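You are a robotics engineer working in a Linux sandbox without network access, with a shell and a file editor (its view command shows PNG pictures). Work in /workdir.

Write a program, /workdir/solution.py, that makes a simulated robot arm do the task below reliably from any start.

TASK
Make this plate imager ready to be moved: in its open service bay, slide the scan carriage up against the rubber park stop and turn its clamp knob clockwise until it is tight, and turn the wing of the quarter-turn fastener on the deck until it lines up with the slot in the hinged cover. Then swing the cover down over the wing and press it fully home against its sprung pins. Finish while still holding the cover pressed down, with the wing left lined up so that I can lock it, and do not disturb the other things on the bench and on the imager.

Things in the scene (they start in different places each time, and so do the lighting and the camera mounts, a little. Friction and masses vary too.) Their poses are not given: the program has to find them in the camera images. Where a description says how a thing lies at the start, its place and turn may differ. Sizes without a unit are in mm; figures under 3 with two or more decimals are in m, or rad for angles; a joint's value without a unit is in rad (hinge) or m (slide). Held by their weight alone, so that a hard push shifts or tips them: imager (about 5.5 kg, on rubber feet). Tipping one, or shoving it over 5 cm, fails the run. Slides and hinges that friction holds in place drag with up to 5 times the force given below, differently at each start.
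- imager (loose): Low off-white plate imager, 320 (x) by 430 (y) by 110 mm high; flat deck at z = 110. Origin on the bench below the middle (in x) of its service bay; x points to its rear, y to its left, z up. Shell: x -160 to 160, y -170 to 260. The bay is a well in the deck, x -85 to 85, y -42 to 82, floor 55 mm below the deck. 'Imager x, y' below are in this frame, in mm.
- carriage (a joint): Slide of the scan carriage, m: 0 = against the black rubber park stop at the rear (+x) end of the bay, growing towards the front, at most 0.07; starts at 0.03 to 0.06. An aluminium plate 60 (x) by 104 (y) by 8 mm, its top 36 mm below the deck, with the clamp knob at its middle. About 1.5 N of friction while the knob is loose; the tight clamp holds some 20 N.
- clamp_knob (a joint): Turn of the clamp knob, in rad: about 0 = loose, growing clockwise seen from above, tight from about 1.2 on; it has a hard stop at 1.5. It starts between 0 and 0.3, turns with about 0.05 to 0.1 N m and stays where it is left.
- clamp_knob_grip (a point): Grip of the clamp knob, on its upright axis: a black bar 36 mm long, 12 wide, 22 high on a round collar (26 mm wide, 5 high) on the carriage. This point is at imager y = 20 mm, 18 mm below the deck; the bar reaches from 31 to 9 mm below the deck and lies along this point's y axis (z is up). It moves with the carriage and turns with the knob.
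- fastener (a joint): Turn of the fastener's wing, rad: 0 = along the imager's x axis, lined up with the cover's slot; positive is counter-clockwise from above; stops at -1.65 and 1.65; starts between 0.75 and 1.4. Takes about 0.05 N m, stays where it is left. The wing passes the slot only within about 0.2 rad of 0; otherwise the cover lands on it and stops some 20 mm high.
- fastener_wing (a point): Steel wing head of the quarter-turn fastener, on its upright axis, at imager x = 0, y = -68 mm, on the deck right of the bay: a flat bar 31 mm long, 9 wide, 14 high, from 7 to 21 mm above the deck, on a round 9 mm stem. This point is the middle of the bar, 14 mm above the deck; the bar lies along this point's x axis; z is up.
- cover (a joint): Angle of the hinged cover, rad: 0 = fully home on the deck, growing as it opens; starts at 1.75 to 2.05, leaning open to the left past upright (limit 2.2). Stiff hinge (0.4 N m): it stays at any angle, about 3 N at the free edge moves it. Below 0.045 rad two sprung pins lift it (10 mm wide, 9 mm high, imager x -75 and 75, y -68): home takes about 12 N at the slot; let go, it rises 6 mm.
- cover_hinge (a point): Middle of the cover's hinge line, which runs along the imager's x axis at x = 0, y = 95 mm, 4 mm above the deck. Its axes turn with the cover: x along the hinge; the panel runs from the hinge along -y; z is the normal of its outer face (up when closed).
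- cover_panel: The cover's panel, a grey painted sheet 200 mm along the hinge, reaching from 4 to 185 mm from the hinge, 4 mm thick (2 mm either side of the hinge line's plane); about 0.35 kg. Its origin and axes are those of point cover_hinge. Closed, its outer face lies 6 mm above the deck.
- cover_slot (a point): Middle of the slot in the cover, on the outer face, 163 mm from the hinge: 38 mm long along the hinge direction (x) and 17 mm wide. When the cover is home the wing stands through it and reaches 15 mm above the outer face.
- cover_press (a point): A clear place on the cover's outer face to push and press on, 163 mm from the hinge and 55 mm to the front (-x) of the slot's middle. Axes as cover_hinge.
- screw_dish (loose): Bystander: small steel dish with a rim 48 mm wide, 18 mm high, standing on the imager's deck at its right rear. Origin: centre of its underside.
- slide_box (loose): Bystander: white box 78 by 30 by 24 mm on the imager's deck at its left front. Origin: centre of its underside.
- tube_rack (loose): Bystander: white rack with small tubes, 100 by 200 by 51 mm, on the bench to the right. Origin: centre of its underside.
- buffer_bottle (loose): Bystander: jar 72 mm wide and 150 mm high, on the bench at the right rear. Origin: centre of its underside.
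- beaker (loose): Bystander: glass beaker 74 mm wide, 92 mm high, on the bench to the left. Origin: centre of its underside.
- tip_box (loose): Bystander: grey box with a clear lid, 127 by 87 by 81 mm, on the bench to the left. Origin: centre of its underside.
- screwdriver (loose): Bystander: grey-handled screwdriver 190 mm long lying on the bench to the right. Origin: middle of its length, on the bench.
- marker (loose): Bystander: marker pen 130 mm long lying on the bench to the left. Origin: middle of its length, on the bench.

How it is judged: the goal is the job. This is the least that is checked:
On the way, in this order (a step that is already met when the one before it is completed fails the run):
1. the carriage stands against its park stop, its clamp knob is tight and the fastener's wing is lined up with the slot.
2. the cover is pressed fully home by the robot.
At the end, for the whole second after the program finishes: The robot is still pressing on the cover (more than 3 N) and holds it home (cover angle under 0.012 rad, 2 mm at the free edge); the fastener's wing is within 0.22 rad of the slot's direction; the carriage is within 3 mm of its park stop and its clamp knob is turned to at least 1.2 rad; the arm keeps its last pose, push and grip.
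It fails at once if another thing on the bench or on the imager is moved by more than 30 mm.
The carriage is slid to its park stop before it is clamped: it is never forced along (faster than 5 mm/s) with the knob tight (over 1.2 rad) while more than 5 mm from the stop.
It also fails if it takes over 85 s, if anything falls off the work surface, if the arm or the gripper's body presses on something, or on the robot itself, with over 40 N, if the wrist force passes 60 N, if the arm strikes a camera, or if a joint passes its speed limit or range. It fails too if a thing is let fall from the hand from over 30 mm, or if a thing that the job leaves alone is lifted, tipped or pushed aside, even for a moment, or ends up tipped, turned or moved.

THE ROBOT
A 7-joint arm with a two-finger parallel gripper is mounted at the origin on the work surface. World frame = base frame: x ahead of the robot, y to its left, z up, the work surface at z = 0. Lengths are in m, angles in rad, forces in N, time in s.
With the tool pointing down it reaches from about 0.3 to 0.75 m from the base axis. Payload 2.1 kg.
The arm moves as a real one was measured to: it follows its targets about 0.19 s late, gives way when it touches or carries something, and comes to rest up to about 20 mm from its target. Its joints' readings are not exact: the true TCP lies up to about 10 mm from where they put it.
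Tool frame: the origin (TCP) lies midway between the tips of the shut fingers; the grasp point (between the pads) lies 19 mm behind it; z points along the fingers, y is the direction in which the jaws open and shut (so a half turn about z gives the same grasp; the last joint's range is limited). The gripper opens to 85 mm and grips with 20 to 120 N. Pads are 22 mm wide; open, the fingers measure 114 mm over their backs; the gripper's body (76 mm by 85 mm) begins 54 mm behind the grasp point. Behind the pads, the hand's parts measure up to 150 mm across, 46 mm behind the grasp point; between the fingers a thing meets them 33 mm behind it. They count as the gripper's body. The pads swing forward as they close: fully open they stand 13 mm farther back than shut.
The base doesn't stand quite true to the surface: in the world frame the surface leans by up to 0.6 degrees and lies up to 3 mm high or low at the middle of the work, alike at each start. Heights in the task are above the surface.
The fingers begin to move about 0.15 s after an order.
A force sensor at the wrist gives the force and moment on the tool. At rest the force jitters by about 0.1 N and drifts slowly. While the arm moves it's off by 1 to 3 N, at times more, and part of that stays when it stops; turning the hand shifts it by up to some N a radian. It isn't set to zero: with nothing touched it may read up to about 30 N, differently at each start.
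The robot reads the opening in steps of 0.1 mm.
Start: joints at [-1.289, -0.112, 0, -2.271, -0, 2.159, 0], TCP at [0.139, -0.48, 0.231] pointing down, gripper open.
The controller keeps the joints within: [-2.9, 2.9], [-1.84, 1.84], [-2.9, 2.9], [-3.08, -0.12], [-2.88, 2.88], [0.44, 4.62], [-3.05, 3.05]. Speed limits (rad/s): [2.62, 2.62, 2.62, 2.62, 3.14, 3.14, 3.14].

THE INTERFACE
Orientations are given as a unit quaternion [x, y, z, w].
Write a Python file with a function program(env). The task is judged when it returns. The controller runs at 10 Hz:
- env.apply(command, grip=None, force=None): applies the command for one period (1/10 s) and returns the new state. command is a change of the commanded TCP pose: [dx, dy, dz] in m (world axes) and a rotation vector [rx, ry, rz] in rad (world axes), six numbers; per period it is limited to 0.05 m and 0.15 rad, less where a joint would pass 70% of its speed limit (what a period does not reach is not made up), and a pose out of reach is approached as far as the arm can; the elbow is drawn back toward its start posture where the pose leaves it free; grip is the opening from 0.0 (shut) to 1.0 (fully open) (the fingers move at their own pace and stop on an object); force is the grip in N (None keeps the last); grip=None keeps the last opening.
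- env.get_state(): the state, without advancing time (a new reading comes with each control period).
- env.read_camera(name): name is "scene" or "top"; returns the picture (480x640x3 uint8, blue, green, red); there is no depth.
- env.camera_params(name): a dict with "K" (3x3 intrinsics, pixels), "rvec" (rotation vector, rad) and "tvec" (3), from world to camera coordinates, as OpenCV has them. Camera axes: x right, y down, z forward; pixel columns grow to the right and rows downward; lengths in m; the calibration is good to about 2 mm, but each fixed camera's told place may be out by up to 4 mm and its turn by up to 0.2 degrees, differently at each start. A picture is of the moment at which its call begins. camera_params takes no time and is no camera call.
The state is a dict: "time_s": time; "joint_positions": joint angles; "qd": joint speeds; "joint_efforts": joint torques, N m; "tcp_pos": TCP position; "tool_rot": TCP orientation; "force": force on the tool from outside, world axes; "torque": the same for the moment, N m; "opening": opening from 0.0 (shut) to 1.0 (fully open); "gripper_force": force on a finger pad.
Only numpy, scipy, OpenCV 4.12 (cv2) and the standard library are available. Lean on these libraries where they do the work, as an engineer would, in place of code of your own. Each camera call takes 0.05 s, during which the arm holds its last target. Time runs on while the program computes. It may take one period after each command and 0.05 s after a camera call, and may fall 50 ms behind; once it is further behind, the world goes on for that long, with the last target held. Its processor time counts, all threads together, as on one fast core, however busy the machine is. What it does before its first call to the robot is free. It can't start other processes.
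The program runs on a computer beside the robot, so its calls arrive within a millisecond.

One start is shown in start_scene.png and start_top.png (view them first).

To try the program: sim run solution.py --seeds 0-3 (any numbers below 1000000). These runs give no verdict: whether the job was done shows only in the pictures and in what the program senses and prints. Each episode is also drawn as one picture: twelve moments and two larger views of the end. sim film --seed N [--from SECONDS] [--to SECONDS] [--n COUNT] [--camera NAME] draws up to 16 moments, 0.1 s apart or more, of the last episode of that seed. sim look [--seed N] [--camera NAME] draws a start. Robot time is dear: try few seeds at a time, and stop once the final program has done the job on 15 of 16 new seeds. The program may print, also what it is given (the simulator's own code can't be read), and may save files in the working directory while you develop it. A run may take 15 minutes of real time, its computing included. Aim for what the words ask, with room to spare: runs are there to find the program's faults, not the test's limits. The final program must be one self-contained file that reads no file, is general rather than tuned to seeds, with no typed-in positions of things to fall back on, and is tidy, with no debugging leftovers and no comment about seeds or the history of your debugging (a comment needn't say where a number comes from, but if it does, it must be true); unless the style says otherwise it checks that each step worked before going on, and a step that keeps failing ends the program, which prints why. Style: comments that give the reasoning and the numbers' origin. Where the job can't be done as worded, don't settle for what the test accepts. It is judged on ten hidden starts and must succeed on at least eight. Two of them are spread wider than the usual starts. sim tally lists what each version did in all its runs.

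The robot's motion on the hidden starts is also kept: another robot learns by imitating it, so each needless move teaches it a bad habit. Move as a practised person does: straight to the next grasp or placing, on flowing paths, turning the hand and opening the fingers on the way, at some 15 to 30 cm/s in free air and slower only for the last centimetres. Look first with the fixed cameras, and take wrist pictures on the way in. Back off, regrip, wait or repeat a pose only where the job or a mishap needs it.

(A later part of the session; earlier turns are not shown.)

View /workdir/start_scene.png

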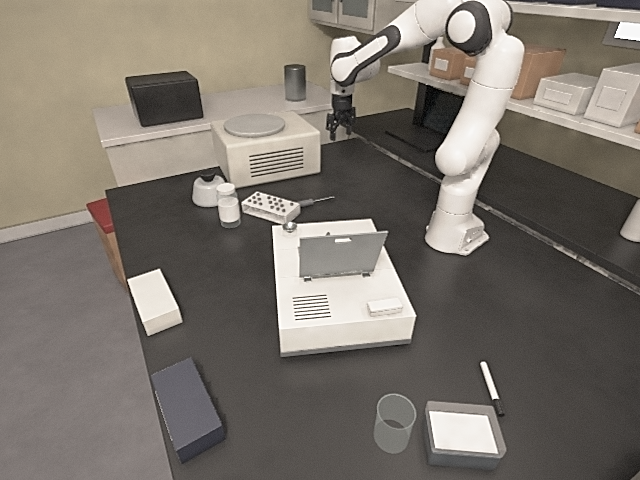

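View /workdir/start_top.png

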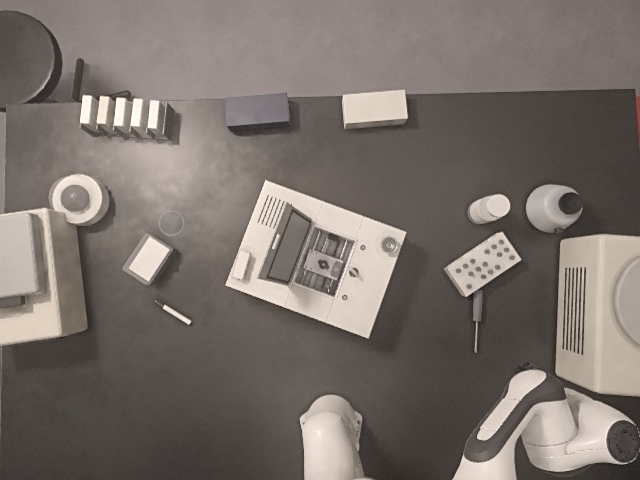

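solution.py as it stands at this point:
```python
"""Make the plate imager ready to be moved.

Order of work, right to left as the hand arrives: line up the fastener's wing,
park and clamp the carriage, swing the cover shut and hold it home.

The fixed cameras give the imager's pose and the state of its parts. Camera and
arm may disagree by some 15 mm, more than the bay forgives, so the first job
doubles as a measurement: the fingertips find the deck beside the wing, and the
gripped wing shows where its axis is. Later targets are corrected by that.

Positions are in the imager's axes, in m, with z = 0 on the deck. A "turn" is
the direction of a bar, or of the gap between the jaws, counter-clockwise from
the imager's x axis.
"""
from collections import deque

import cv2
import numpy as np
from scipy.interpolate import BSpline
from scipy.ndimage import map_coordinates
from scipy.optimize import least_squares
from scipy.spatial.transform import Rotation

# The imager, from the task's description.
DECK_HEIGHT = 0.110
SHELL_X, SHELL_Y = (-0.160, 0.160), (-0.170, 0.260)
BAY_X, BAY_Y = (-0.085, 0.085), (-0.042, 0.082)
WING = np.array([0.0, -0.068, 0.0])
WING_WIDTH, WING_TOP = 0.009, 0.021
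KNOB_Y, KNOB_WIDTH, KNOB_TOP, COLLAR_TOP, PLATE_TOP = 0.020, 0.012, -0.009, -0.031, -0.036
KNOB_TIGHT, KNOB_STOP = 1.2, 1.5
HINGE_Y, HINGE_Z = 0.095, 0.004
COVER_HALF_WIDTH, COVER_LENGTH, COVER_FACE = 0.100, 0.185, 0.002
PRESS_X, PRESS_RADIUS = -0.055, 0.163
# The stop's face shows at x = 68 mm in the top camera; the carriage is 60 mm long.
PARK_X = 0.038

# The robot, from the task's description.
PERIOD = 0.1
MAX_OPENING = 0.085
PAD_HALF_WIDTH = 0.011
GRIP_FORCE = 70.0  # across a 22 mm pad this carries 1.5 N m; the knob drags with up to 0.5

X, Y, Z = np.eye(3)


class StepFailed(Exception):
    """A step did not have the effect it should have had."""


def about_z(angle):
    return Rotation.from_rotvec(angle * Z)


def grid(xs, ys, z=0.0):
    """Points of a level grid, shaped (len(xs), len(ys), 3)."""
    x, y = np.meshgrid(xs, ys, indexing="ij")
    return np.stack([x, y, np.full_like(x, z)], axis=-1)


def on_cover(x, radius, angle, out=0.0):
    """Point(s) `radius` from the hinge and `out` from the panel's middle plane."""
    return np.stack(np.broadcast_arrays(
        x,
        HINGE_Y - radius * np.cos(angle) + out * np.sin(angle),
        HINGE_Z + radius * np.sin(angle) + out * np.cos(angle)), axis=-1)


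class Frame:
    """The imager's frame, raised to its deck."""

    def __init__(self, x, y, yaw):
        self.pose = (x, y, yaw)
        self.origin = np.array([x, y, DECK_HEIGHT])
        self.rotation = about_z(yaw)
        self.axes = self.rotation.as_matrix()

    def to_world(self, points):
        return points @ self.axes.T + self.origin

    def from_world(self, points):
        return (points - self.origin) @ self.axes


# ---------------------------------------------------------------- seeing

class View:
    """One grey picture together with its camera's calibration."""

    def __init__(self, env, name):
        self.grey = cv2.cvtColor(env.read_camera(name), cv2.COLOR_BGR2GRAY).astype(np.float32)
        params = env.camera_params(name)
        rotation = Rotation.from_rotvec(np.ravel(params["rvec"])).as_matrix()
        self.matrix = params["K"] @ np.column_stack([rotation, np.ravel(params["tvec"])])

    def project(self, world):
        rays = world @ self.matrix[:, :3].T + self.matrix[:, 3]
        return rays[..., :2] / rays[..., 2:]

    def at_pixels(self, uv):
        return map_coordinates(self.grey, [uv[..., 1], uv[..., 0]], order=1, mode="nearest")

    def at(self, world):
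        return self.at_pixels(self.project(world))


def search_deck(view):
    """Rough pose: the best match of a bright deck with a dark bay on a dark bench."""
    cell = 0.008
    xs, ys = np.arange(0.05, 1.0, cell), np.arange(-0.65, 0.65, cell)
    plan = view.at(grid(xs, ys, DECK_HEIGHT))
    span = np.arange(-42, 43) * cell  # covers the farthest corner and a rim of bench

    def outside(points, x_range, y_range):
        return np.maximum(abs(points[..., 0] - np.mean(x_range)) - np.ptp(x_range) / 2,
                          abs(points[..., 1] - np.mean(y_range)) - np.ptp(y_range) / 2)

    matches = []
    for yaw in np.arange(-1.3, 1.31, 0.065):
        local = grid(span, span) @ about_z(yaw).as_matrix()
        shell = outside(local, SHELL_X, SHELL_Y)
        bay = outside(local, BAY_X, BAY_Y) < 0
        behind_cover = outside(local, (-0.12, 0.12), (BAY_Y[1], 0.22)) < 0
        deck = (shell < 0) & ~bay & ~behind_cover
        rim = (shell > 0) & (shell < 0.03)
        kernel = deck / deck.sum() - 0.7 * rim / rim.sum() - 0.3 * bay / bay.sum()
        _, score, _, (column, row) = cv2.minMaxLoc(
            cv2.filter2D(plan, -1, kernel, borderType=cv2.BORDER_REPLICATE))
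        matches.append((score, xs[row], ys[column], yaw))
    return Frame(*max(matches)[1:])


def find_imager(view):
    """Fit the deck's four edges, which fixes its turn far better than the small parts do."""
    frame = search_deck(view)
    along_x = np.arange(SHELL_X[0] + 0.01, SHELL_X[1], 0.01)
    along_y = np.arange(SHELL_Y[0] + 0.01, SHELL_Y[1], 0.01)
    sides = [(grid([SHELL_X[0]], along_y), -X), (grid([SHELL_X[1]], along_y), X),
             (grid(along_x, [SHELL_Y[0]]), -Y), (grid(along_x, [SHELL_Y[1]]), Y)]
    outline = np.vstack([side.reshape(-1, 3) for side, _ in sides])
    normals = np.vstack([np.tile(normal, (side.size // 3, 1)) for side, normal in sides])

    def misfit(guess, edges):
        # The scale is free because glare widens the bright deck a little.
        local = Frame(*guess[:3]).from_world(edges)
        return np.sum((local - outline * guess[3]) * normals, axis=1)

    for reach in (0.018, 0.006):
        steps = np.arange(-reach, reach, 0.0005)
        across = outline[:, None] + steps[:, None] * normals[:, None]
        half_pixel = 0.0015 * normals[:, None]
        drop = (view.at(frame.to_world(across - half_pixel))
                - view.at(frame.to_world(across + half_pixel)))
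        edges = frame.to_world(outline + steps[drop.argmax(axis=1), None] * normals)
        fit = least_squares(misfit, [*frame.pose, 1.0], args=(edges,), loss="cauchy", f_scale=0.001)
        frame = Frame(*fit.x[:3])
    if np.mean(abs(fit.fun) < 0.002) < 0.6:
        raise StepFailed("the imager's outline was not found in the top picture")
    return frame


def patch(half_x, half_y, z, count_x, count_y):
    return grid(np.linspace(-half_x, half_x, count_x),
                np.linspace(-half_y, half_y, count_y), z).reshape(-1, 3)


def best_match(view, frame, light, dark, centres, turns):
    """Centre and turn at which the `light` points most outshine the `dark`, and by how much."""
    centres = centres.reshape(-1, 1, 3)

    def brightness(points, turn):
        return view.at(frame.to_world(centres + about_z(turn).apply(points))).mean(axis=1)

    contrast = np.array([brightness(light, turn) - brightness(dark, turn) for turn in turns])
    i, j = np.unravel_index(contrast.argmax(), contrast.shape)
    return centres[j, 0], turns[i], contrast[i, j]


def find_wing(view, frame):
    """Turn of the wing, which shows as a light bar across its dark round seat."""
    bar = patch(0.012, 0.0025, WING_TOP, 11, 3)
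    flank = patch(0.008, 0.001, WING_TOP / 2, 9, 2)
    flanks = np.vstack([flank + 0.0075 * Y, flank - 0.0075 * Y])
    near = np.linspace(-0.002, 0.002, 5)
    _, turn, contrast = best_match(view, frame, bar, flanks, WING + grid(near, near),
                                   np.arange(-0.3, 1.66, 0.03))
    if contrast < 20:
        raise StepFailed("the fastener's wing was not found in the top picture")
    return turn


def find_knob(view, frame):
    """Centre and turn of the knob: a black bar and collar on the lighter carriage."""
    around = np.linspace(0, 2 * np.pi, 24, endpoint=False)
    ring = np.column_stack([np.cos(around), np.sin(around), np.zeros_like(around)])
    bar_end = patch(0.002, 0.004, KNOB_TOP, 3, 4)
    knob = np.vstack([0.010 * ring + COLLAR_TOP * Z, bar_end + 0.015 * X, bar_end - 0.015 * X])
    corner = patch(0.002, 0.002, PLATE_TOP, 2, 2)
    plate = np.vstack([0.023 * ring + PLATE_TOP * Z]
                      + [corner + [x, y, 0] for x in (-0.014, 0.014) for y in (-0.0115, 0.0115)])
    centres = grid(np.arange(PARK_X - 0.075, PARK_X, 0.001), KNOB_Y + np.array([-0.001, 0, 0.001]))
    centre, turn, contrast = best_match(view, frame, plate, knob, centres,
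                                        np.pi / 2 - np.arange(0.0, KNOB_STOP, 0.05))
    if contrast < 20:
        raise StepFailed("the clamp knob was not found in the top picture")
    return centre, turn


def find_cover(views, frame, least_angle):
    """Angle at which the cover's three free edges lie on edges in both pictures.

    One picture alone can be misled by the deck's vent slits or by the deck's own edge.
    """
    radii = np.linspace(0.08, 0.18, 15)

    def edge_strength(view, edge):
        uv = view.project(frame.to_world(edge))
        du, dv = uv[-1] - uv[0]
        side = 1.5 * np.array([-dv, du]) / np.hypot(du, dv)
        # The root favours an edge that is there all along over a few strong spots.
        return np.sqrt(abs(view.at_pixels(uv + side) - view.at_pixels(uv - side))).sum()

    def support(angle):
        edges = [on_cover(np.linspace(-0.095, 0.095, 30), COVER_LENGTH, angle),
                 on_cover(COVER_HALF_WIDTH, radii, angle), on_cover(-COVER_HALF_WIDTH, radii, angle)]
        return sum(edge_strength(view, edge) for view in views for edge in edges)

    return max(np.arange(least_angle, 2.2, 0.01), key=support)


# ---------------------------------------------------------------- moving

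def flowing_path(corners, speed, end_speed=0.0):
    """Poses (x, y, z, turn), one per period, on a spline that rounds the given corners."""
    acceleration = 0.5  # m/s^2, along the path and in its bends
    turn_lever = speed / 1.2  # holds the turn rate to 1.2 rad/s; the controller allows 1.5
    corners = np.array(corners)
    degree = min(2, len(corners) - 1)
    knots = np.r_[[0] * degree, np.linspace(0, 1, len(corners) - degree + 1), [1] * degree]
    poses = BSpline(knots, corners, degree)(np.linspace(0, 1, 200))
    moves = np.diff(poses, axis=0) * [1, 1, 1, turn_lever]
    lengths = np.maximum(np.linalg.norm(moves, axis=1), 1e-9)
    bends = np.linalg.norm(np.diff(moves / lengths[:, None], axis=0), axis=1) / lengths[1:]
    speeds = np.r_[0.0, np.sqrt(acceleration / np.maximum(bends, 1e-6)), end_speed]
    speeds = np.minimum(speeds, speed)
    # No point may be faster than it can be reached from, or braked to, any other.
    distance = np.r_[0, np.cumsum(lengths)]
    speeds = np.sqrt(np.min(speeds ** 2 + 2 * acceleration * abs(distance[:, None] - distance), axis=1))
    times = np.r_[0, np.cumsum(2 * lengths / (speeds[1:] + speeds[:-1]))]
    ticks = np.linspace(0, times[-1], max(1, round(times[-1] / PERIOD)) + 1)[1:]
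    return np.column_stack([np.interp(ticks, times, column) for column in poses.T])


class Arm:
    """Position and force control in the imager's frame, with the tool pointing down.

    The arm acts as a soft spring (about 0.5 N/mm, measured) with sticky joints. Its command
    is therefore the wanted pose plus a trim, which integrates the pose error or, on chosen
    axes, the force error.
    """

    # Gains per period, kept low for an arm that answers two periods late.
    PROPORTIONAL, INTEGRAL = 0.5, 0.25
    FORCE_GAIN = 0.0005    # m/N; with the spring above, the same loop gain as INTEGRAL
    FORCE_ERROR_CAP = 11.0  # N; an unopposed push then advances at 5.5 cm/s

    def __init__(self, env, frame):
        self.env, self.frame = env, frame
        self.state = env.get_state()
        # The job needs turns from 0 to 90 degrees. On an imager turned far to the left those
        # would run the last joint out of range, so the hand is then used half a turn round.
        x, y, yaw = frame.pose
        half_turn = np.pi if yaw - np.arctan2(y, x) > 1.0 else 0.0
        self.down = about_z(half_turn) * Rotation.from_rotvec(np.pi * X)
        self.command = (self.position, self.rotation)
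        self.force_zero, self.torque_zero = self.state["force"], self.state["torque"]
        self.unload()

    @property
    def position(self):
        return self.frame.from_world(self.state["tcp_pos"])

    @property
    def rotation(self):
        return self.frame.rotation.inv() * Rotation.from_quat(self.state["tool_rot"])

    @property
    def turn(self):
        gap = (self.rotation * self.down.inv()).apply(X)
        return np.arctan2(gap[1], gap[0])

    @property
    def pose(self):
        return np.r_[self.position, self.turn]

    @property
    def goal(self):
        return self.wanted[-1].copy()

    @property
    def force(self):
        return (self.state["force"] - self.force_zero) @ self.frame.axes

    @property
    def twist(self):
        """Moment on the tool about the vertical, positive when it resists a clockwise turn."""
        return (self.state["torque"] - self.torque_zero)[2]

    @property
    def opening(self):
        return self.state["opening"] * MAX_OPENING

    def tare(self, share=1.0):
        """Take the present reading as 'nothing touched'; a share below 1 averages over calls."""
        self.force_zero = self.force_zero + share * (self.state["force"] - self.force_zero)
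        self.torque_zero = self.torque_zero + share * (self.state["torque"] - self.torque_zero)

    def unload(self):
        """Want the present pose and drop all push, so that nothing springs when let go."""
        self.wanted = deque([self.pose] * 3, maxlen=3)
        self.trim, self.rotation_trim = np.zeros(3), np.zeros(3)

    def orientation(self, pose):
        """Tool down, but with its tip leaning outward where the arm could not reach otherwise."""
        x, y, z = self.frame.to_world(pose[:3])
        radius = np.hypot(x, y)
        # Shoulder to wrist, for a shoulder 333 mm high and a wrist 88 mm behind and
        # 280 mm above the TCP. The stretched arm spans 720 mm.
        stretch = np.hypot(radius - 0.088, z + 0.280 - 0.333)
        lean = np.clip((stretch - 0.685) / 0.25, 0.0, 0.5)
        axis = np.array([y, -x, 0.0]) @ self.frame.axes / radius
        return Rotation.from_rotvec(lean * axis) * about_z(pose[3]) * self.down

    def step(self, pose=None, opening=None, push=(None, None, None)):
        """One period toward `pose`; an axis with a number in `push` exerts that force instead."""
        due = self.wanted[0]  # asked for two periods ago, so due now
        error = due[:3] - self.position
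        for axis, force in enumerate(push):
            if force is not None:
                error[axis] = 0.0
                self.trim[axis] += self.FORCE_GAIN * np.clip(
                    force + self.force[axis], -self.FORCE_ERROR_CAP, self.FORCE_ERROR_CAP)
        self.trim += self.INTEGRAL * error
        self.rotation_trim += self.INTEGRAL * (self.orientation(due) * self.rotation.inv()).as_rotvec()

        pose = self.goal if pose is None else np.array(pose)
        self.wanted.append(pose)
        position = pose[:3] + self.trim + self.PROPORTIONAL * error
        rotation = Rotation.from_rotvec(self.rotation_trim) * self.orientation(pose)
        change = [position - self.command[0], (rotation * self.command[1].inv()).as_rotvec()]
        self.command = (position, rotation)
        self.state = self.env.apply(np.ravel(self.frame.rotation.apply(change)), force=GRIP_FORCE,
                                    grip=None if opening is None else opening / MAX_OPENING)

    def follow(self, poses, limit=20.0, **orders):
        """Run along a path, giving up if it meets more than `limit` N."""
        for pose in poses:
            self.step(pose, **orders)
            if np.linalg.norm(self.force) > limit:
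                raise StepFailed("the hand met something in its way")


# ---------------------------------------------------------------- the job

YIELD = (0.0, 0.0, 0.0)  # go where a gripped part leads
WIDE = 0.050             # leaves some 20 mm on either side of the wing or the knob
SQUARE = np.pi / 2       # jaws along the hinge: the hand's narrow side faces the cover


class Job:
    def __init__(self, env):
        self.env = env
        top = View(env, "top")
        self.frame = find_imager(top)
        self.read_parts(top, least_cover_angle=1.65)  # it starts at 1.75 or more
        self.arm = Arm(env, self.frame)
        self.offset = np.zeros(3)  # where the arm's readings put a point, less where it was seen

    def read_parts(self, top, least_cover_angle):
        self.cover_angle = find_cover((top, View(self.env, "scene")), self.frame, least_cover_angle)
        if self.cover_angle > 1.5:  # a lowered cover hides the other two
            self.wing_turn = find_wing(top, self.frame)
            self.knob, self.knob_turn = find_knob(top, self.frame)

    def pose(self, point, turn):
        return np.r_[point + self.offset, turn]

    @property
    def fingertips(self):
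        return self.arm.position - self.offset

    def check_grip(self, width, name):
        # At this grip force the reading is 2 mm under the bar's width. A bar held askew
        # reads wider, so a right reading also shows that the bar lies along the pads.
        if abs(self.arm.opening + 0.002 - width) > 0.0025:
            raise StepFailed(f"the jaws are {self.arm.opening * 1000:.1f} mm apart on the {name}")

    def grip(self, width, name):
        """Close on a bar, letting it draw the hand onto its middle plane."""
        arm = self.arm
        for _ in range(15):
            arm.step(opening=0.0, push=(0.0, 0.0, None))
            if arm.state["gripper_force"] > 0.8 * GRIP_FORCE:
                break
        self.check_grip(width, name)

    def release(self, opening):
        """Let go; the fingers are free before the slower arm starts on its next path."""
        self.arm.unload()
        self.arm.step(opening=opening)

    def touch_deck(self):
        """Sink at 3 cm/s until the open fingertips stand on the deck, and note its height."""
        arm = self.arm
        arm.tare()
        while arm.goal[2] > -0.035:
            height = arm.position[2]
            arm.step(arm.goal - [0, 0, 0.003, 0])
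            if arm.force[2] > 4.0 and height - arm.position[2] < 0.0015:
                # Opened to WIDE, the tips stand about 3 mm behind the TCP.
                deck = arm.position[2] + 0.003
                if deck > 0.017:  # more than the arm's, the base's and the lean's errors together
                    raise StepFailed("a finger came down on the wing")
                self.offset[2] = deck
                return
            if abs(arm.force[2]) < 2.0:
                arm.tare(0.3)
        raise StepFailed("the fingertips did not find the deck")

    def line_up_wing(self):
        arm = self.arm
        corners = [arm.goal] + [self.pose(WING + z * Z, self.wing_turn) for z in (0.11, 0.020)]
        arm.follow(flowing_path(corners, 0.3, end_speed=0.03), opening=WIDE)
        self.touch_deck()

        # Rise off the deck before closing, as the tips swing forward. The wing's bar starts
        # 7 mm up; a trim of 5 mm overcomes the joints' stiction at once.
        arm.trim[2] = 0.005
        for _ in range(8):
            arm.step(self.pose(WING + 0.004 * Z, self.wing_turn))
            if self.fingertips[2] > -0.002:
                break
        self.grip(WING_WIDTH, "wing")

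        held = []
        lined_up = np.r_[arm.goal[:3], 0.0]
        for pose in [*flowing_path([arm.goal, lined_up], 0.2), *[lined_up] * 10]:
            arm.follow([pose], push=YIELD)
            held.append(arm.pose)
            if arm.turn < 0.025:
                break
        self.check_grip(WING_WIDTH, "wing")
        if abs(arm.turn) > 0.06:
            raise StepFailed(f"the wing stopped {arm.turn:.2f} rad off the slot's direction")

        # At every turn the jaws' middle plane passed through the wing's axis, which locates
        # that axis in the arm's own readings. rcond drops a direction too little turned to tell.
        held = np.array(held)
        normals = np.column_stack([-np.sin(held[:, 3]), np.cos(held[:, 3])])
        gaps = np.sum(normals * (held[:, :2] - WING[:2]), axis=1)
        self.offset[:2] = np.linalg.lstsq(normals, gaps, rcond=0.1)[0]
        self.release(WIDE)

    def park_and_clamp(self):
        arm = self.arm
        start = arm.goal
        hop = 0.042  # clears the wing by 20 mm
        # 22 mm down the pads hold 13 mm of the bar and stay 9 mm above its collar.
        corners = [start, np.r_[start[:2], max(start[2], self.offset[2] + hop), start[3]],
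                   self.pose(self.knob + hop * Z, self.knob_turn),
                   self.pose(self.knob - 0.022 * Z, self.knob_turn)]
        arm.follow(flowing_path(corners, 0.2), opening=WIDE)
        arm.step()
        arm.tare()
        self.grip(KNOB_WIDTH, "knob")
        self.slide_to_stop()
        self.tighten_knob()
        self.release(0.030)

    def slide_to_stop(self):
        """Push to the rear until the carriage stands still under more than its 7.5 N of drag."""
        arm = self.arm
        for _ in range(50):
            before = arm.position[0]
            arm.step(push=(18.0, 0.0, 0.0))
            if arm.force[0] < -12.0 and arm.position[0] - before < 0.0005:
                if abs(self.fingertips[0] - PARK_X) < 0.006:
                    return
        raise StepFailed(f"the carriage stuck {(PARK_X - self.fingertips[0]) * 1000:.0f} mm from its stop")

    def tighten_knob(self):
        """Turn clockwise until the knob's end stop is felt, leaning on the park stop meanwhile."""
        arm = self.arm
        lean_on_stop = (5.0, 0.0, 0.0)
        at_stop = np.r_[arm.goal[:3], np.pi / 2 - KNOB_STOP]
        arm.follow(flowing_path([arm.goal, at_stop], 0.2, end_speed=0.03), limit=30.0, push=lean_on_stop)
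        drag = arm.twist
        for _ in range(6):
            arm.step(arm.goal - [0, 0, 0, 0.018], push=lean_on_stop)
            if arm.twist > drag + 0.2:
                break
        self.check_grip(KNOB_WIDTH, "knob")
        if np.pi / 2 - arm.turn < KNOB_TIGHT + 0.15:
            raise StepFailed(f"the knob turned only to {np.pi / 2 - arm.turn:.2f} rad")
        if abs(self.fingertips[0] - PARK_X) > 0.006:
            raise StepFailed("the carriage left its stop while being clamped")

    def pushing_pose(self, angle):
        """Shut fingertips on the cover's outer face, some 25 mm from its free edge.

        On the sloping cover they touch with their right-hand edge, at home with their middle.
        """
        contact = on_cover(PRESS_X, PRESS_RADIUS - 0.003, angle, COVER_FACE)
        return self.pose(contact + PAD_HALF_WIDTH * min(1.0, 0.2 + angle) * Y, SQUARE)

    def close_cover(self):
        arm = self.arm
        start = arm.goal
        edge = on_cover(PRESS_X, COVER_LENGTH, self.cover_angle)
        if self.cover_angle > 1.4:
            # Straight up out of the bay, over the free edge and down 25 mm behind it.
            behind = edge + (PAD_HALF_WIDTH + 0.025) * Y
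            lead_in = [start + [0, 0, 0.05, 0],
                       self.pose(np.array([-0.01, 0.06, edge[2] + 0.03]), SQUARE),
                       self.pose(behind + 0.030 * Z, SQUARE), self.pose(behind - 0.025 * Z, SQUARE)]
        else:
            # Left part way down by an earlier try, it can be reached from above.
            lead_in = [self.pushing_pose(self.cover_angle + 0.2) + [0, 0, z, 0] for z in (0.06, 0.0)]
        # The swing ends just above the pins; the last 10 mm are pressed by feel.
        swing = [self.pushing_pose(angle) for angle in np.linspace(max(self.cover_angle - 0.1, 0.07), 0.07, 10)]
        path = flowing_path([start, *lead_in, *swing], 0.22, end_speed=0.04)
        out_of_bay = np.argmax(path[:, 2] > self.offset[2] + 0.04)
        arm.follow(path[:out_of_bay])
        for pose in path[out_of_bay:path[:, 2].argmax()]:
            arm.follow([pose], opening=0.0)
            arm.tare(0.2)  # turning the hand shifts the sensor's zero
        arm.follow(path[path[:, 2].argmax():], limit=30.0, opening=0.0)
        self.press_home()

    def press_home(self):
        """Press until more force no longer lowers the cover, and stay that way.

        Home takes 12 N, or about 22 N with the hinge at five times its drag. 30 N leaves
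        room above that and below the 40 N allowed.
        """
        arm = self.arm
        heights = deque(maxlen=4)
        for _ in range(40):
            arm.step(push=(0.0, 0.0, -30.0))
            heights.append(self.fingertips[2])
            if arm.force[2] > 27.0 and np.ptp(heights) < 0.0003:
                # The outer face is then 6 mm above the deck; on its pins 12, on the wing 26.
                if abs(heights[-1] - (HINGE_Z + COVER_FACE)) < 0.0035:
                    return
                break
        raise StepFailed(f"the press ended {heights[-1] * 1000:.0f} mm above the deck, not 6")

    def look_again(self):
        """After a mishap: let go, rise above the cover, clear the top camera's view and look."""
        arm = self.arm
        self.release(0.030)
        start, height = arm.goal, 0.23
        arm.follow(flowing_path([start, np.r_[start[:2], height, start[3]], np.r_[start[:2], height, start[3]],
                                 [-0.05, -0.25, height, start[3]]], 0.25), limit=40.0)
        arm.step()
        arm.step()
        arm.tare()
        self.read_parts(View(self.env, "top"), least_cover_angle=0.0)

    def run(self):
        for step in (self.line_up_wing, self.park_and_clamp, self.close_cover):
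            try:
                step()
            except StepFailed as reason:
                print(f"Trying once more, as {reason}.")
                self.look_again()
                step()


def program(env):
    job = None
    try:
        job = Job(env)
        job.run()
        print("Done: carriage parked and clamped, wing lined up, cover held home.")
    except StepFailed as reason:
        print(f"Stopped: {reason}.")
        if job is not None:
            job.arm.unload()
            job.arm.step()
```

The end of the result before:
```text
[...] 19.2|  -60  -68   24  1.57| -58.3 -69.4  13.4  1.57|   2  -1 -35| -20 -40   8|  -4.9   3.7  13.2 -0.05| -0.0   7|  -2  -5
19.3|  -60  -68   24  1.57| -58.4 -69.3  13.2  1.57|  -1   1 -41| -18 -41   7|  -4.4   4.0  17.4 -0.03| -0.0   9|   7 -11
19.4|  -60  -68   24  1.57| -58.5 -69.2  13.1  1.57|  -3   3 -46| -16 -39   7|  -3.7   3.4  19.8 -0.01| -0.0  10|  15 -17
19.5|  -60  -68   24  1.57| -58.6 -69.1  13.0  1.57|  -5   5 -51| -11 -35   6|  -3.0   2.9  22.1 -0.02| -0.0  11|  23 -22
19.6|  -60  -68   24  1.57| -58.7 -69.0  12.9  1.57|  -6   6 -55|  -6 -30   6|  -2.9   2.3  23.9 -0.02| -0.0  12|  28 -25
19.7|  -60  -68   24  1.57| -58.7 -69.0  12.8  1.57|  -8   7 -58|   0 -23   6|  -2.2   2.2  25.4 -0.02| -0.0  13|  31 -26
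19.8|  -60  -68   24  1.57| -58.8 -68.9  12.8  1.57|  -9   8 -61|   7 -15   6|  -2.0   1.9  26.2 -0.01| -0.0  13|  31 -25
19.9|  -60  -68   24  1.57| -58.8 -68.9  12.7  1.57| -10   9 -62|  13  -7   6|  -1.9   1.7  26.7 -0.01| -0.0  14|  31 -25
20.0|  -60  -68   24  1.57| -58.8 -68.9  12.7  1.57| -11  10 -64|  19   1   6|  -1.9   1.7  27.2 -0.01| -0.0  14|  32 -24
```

```bash
cd /workdir; cat > edit.py <<'E'
s=open('solution.py').read()
def rep(a,b):
    global s
    assert s.count(a)==1,a
    s=s.replace(a,b)
rep('''        """Sink at 3 cm/s until the open fingertips stand on the deck, and note its height."""
        arm = self.arm
        arm.tare()
        while arm.goal[2] > -0.035:
            height = arm.position[2]
            arm.step(arm.goal - [0, 0, 0.003, 0])
''','''        """Sink gently until the open fingertips stand on the deck, and note its height."""
        arm = self.arm
        arm.tare()
        for _ in range(25):
            height = arm.position[2]
            arm.step(push=(None, None, -8.0))  # 4 cm/s until something resists
''')
rep('''        arm.trim[2] = 0.005
''','''        arm.unload()
        arm.trim[2] = 0.005
''')
rep('if abs(self.fingertips[0] - PARK_X) < 0.006:','if self.at_park_stop():')
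rep('if abs(self.fingertips[0] - PARK_X) > 0.006:','if not self.at_park_stop():')
rep('''    def slide_to_stop(self):''','''    def at_park_stop(self):
        """Whether the gripped knob is as far to the rear as it can be, within the offset's error."""
        return self.fingertips[0] > PARK_X - 0.006

    def slide_to_stop(self):''')
rep('''        contact = on_cover(PRESS_X, PRESS_RADIUS - 0.003, angle, COVER_FACE)
''','''        radius = PRESS_RADIUS - 0.003 - 0.004 * angle  # a deeper hold where a drag could lift them off
        contact = on_cover(PRESS_X, radius, angle, COVER_FACE)
''')
open('solution.py','w').write(s)
E
python3 edit.py
cat > ver.py <<'E'
import pickle,sys,numpy as np,cv2,solution as S
S.PARK_X=0.05
T=[]
for k in sys.argv[1:]:
    L,ims,pose=pickle.load(open(f'd/log{k}.pk','rb'));fr=S.Frame(*pose);row=[]
    for n,(im,p) in enumerate([ims[0],ims[-1]]):
        class E:
            read_camera=lambda s,n:im
            camera_params=lambda s,n:p
        v=S.View(E(),'top')
        if n==0:
            try: c,t=S.find_knob(v,fr);print(k,'knob',c.round(3),round(np.pi/2-t,2),end=' ');print('wing',round(S.find_wing(v,fr),2),end='')
            except S.StepFailed as e: print(k,e,end='')
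            q=np.array([r['q'] for r in L]);print(' q7',q[:,6].min().round(2),q[:,6].max().round(2),'q4max',q[:,3].max().round(2))
            uv=v.project(fr.to_world(S.grid(np.arange(.1,-.1,-.0007),np.arange(.1,-.1,-.0007),-.01))).astype(np.float32)
            row.append(cv2.remap(im,uv[...,0],uv[...,1],cv2.INTER_CUBIC))
        else:
            c=v.project(fr.to_world(np.array([0,-.02,.01])));row.append(cv2.resize(cv2.getRectSubPix(im,(100,100),tuple(c)),row[0].shape[:2],interpolation=cv2.INTER_CUBIC))
    T.append(np.vstack(row))
cv2.imwrite('t.png',np.hstack(T))
E
sim run dev.py --seeds 4,6,8,2 | tee o.txt; python3 ver.py 354486 $(awk '/key/{print $2}' o.txt)
```

View /workdir/t.png

```text
seed 4: ran (19.57 s, 0.12 s of it while the program computed)
  peaks (forces smoothed over 0.04 s; joint_speed as a share of its limit): {'wrist_N': 30.35, 'joint_speed': 0.38}
  printed:
    key 289805
    seen 0.535 -0.070 -0.60 wing 1.29 knob -0.010 0.10 cover 1.82
    touch_deck     t=3.9 tip [  5.2 -68.1  -3. ] turn 1.300 tw -0.07 op 50.0 F [-3.2 -2.   7.1] off [0. 0. 6.]
    grip           t=4.7 tip [  7.9 -68.7   5.3] turn 1.284 tw -0.00 op 7.0 F [ 2.3  0.6 -1.7] off [0. 0. 6.]
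    line_up_wing   t=6.5 tip [ -0.6 -68.    5.3] turn 0.003 tw 0.20 op 7.0 F [-1.6 -0.5 -0.2] off [ 8.2 -0.1  6. ]
    grip           t=9.0 tip [ -7.7  23.8 -25.5] turn 1.484 tw -0.05 op 10.1 F [-0.1  0.1 -1.7] off [ 8.2 -0.1  6. ]
    slide_to_stop  t=10.5 tip [ 39.9  23.3 -24.8] turn 1.466 tw -0.10 op 10.1 F [-12.   -1.9   2.6] off [ 8.2 -0.1  6. ]
    tighten_knob   t=12.4 tip [ 42.5  20.4 -24.5] turn 0.041 tw 0.73 op 10.1 F [-6.9 -1.9  1.5] off [ 8.2 -0.1  6. ]
    press_home     t=18.2 tip [-60.7 -64.7   4.5] turn 1.570 tw 0.00 op -0.0 F [-4.9 -2.4 28.5] off [ 8.2 -0.1  6. ]
    Done: carriage parked and clamped, wing lined up, cover held home.
seed 6: ran (21.07 s, 0.12 s of it while the program computed)
  peaks (forces smoothed over 0.04 s; joint_speed as a share of its limit): {'wrist_N': 28.03, 'joint_speed': 0.37}
  printed:
    key 64992
    seen 0.565 0.115 0.46 wing 1.29 knob -0.005 0.05 cover 2.01
    touch_deck     t=5.0 tip [  4.7 -71.3  -3. ] turn 1.299 tw -0.05 op 50.0 F [-3.  -0.5  6.5] off [0.  0.  4.4]
    grip           t=5.8 tip [  5.4 -70.7   4.7] turn 1.285 tw 0.09 op 7.0 F [ 1.8 -1.1 -1.3] off [0.  0.  4.4]
    line_up_wing   t=7.6 tip [  3.7 -67.9   4.9] turn 0.002 tw -0.25 op 7.0 F [ 0.1  0.5 -0.5] off [ 4.5 -6.   4.4]
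    grip           t=10.2 tip [ -6.1  22.1 -23.9] turn 1.536 tw -0.06 op 10.0 F [-0.9  0.6  0.2] off [ 4.5 -6.   4.4]
    slide_to_stop  t=11.7 tip [ 40.7  21.5 -23.6] turn 1.519 tw 0.06 op 10.0 F [-13.2   0.4   2.9] off [ 4.5 -6.   4.4]
    tighten_knob   t=13.7 tip [ 42.1  20.  -23.3] turn 0.034 tw -0.11 op 10.0 F [-5.5 -0.1  0.7] off [ 4.5 -6.   4.4]
    press_home     t=19.7 tip [-54.5 -64.7   5.5] turn 1.571 tw 0.18 op -0.0 F [-3.1  1.1 27. ] off [ 4.5 -6.   4.4]
    Done: carriage parked and clamped, wing lined up, cover held home.
seed 8: ran (20.57 s, 0.12 s of it while the program computed)
  peaks (forces smoothed over 0.04 s; joint_speed as a share of its limit): {'wrist_N': 27.77, 'joint_speed': 0.37}
  printed:
    key -72660
    seen 0.596 0.213 0.01 wing 1.05 knob -0.017 0.20 cover 1.89
    touch_deck     t=4.7 tip [  6.3 -67.6  -3. ] turn 1.060 tw -0.04 op 50.0 F [-3.7 -0.1  8.4] off [0.  0.  3.6]
    grip           t=5.5 tip [  6.8 -68.    4.5] turn 1.042 tw -0.10 op 7.0 F [1.6 0.7 0.3] off [0.  0.  3.6]
    line_up_wing   t=7.1 tip [  3.2 -68.    4.8] turn 0.003 tw 0.06 op 7.0 F [-1.6 -1.1  0.1] off [ 5.3 -2.5  3.6]
    grip           t=9.6 tip [-15.4  23.3 -25.4] turn 1.386 tw -0.00 op 10.1 F [-1.8  0.4 -2.1] off [ 5.3 -2.5  3.6]
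    slide_to_stop  t=11.5 tip [ 40.2  22.7 -24.8] turn 1.370 tw -0.06 op 10.1 F [-14.8  -1.1   1.7] off [ 5.3 -2.5  3.6]
    tighten_knob   t=13.3 tip [ 41.9  20.3 -24.3] turn 0.037 tw 0.45 op 10.1 F [-5.8 -1.2  0.4] off [ 5.3 -2.5  3.6]
    press_home     t=19.2 tip [-62.5 -62.6   5.2] turn 1.572 tw 0.04 op 0.0 F [-4.7 -0.9 27.4] off [ 5.3 -2.5  3.6]
    Done: carriage parked and clamped, wing lined up, cover held home.
seed 2: ran (18.67 s, 0.12 s of it while the program computed)
  peaks (forces smoothed over 0.04 s; joint_speed as a share of its limit): {'wrist_N': 32.55, 'joint_speed': 0.38}
  printed:
    key 40872
    seen 0.464 -0.140 -0.58 wing 0.84 knob -0.010 0.20 cover 1.77
    touch_deck     t=3.4 tip [  4.2 -67.9  -3. ] turn 0.857 tw -0.10 op 50.0 F [-4.9 -1.5  9.9] off [0.  0.  6.6]
    grip           t=4.2 tip [  5.3 -69.5   5.3] turn 0.848 tw 0.10 op 6.9 F [ 2.9  1.  -2.6] off [0.  0.  6.6]
    line_up_wing   t=5.6 tip [  6.6 -68.    5.2] turn 0.009 tw 0.13 op 6.9 F [-0.3 -0.2  0.8] off [ 1.  -6.3  6.6]
    grip           t=8.1 tip [ -8.9  23.9 -26. ] turn 1.382 tw -0.05 op 10.1 F [-0.9  0.3 -0.9] off [ 1.  -6.3  6.6]
    slide_to_stop  t=9.7 tip [ 40.6  23.2 -25.4] turn 1.364 tw -0.01 op 10.1 F [-13.4  -1.    2.9] off [ 1.  -6.3  6.6]
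    tighten_knob   t=11.5 tip [ 42.8  20.4 -25.2] turn 0.040 tw 0.64 op 10.1 F [-4.8 -0.7  0.7] off [ 1.  -6.3  6.6]
    press_home     t=17.3 tip [-58.5 -63.7   4.4] turn 1.573 tw 0.01 op -0.0 F [-7.  -0.6 29.8] off [ 1.  -6.3  6.6]
    Done: carriage parked and clamped, wing lined up, cover held home.
seed 2 drawn, picture: /workdir/pics/film_17_2.png
seed 4 drawn, picture: /workdir/pics/film_17_4.png
seed 6 drawn, picture: /workdir/pics/film_17_6.png
seed 8 drawn, picture: /workdir/pics/film_17_8.png
4 run
354486 knob [0.049 0.019 0.   ] 0.65 wing -0.03 q7 -2.27 -0.0 q4max -1.43
289805 knob [0.038 0.02  0.   ] 1.45 wing 0.03 q7 -1.17 0.38 q4max -1.76
64992 knob [0.038 0.019 0.   ] 1.45 wing 0.03 q7 -2.0 0.0 q4max -1.92
-72660 knob [0.038 0.021 0.   ] 1.45 wing -0.0 q7 -1.32 0.25 q4max -1.43
40872 the clamp knob was not found in the top picture q7 -1.38 0.24 q4max -2.1
```

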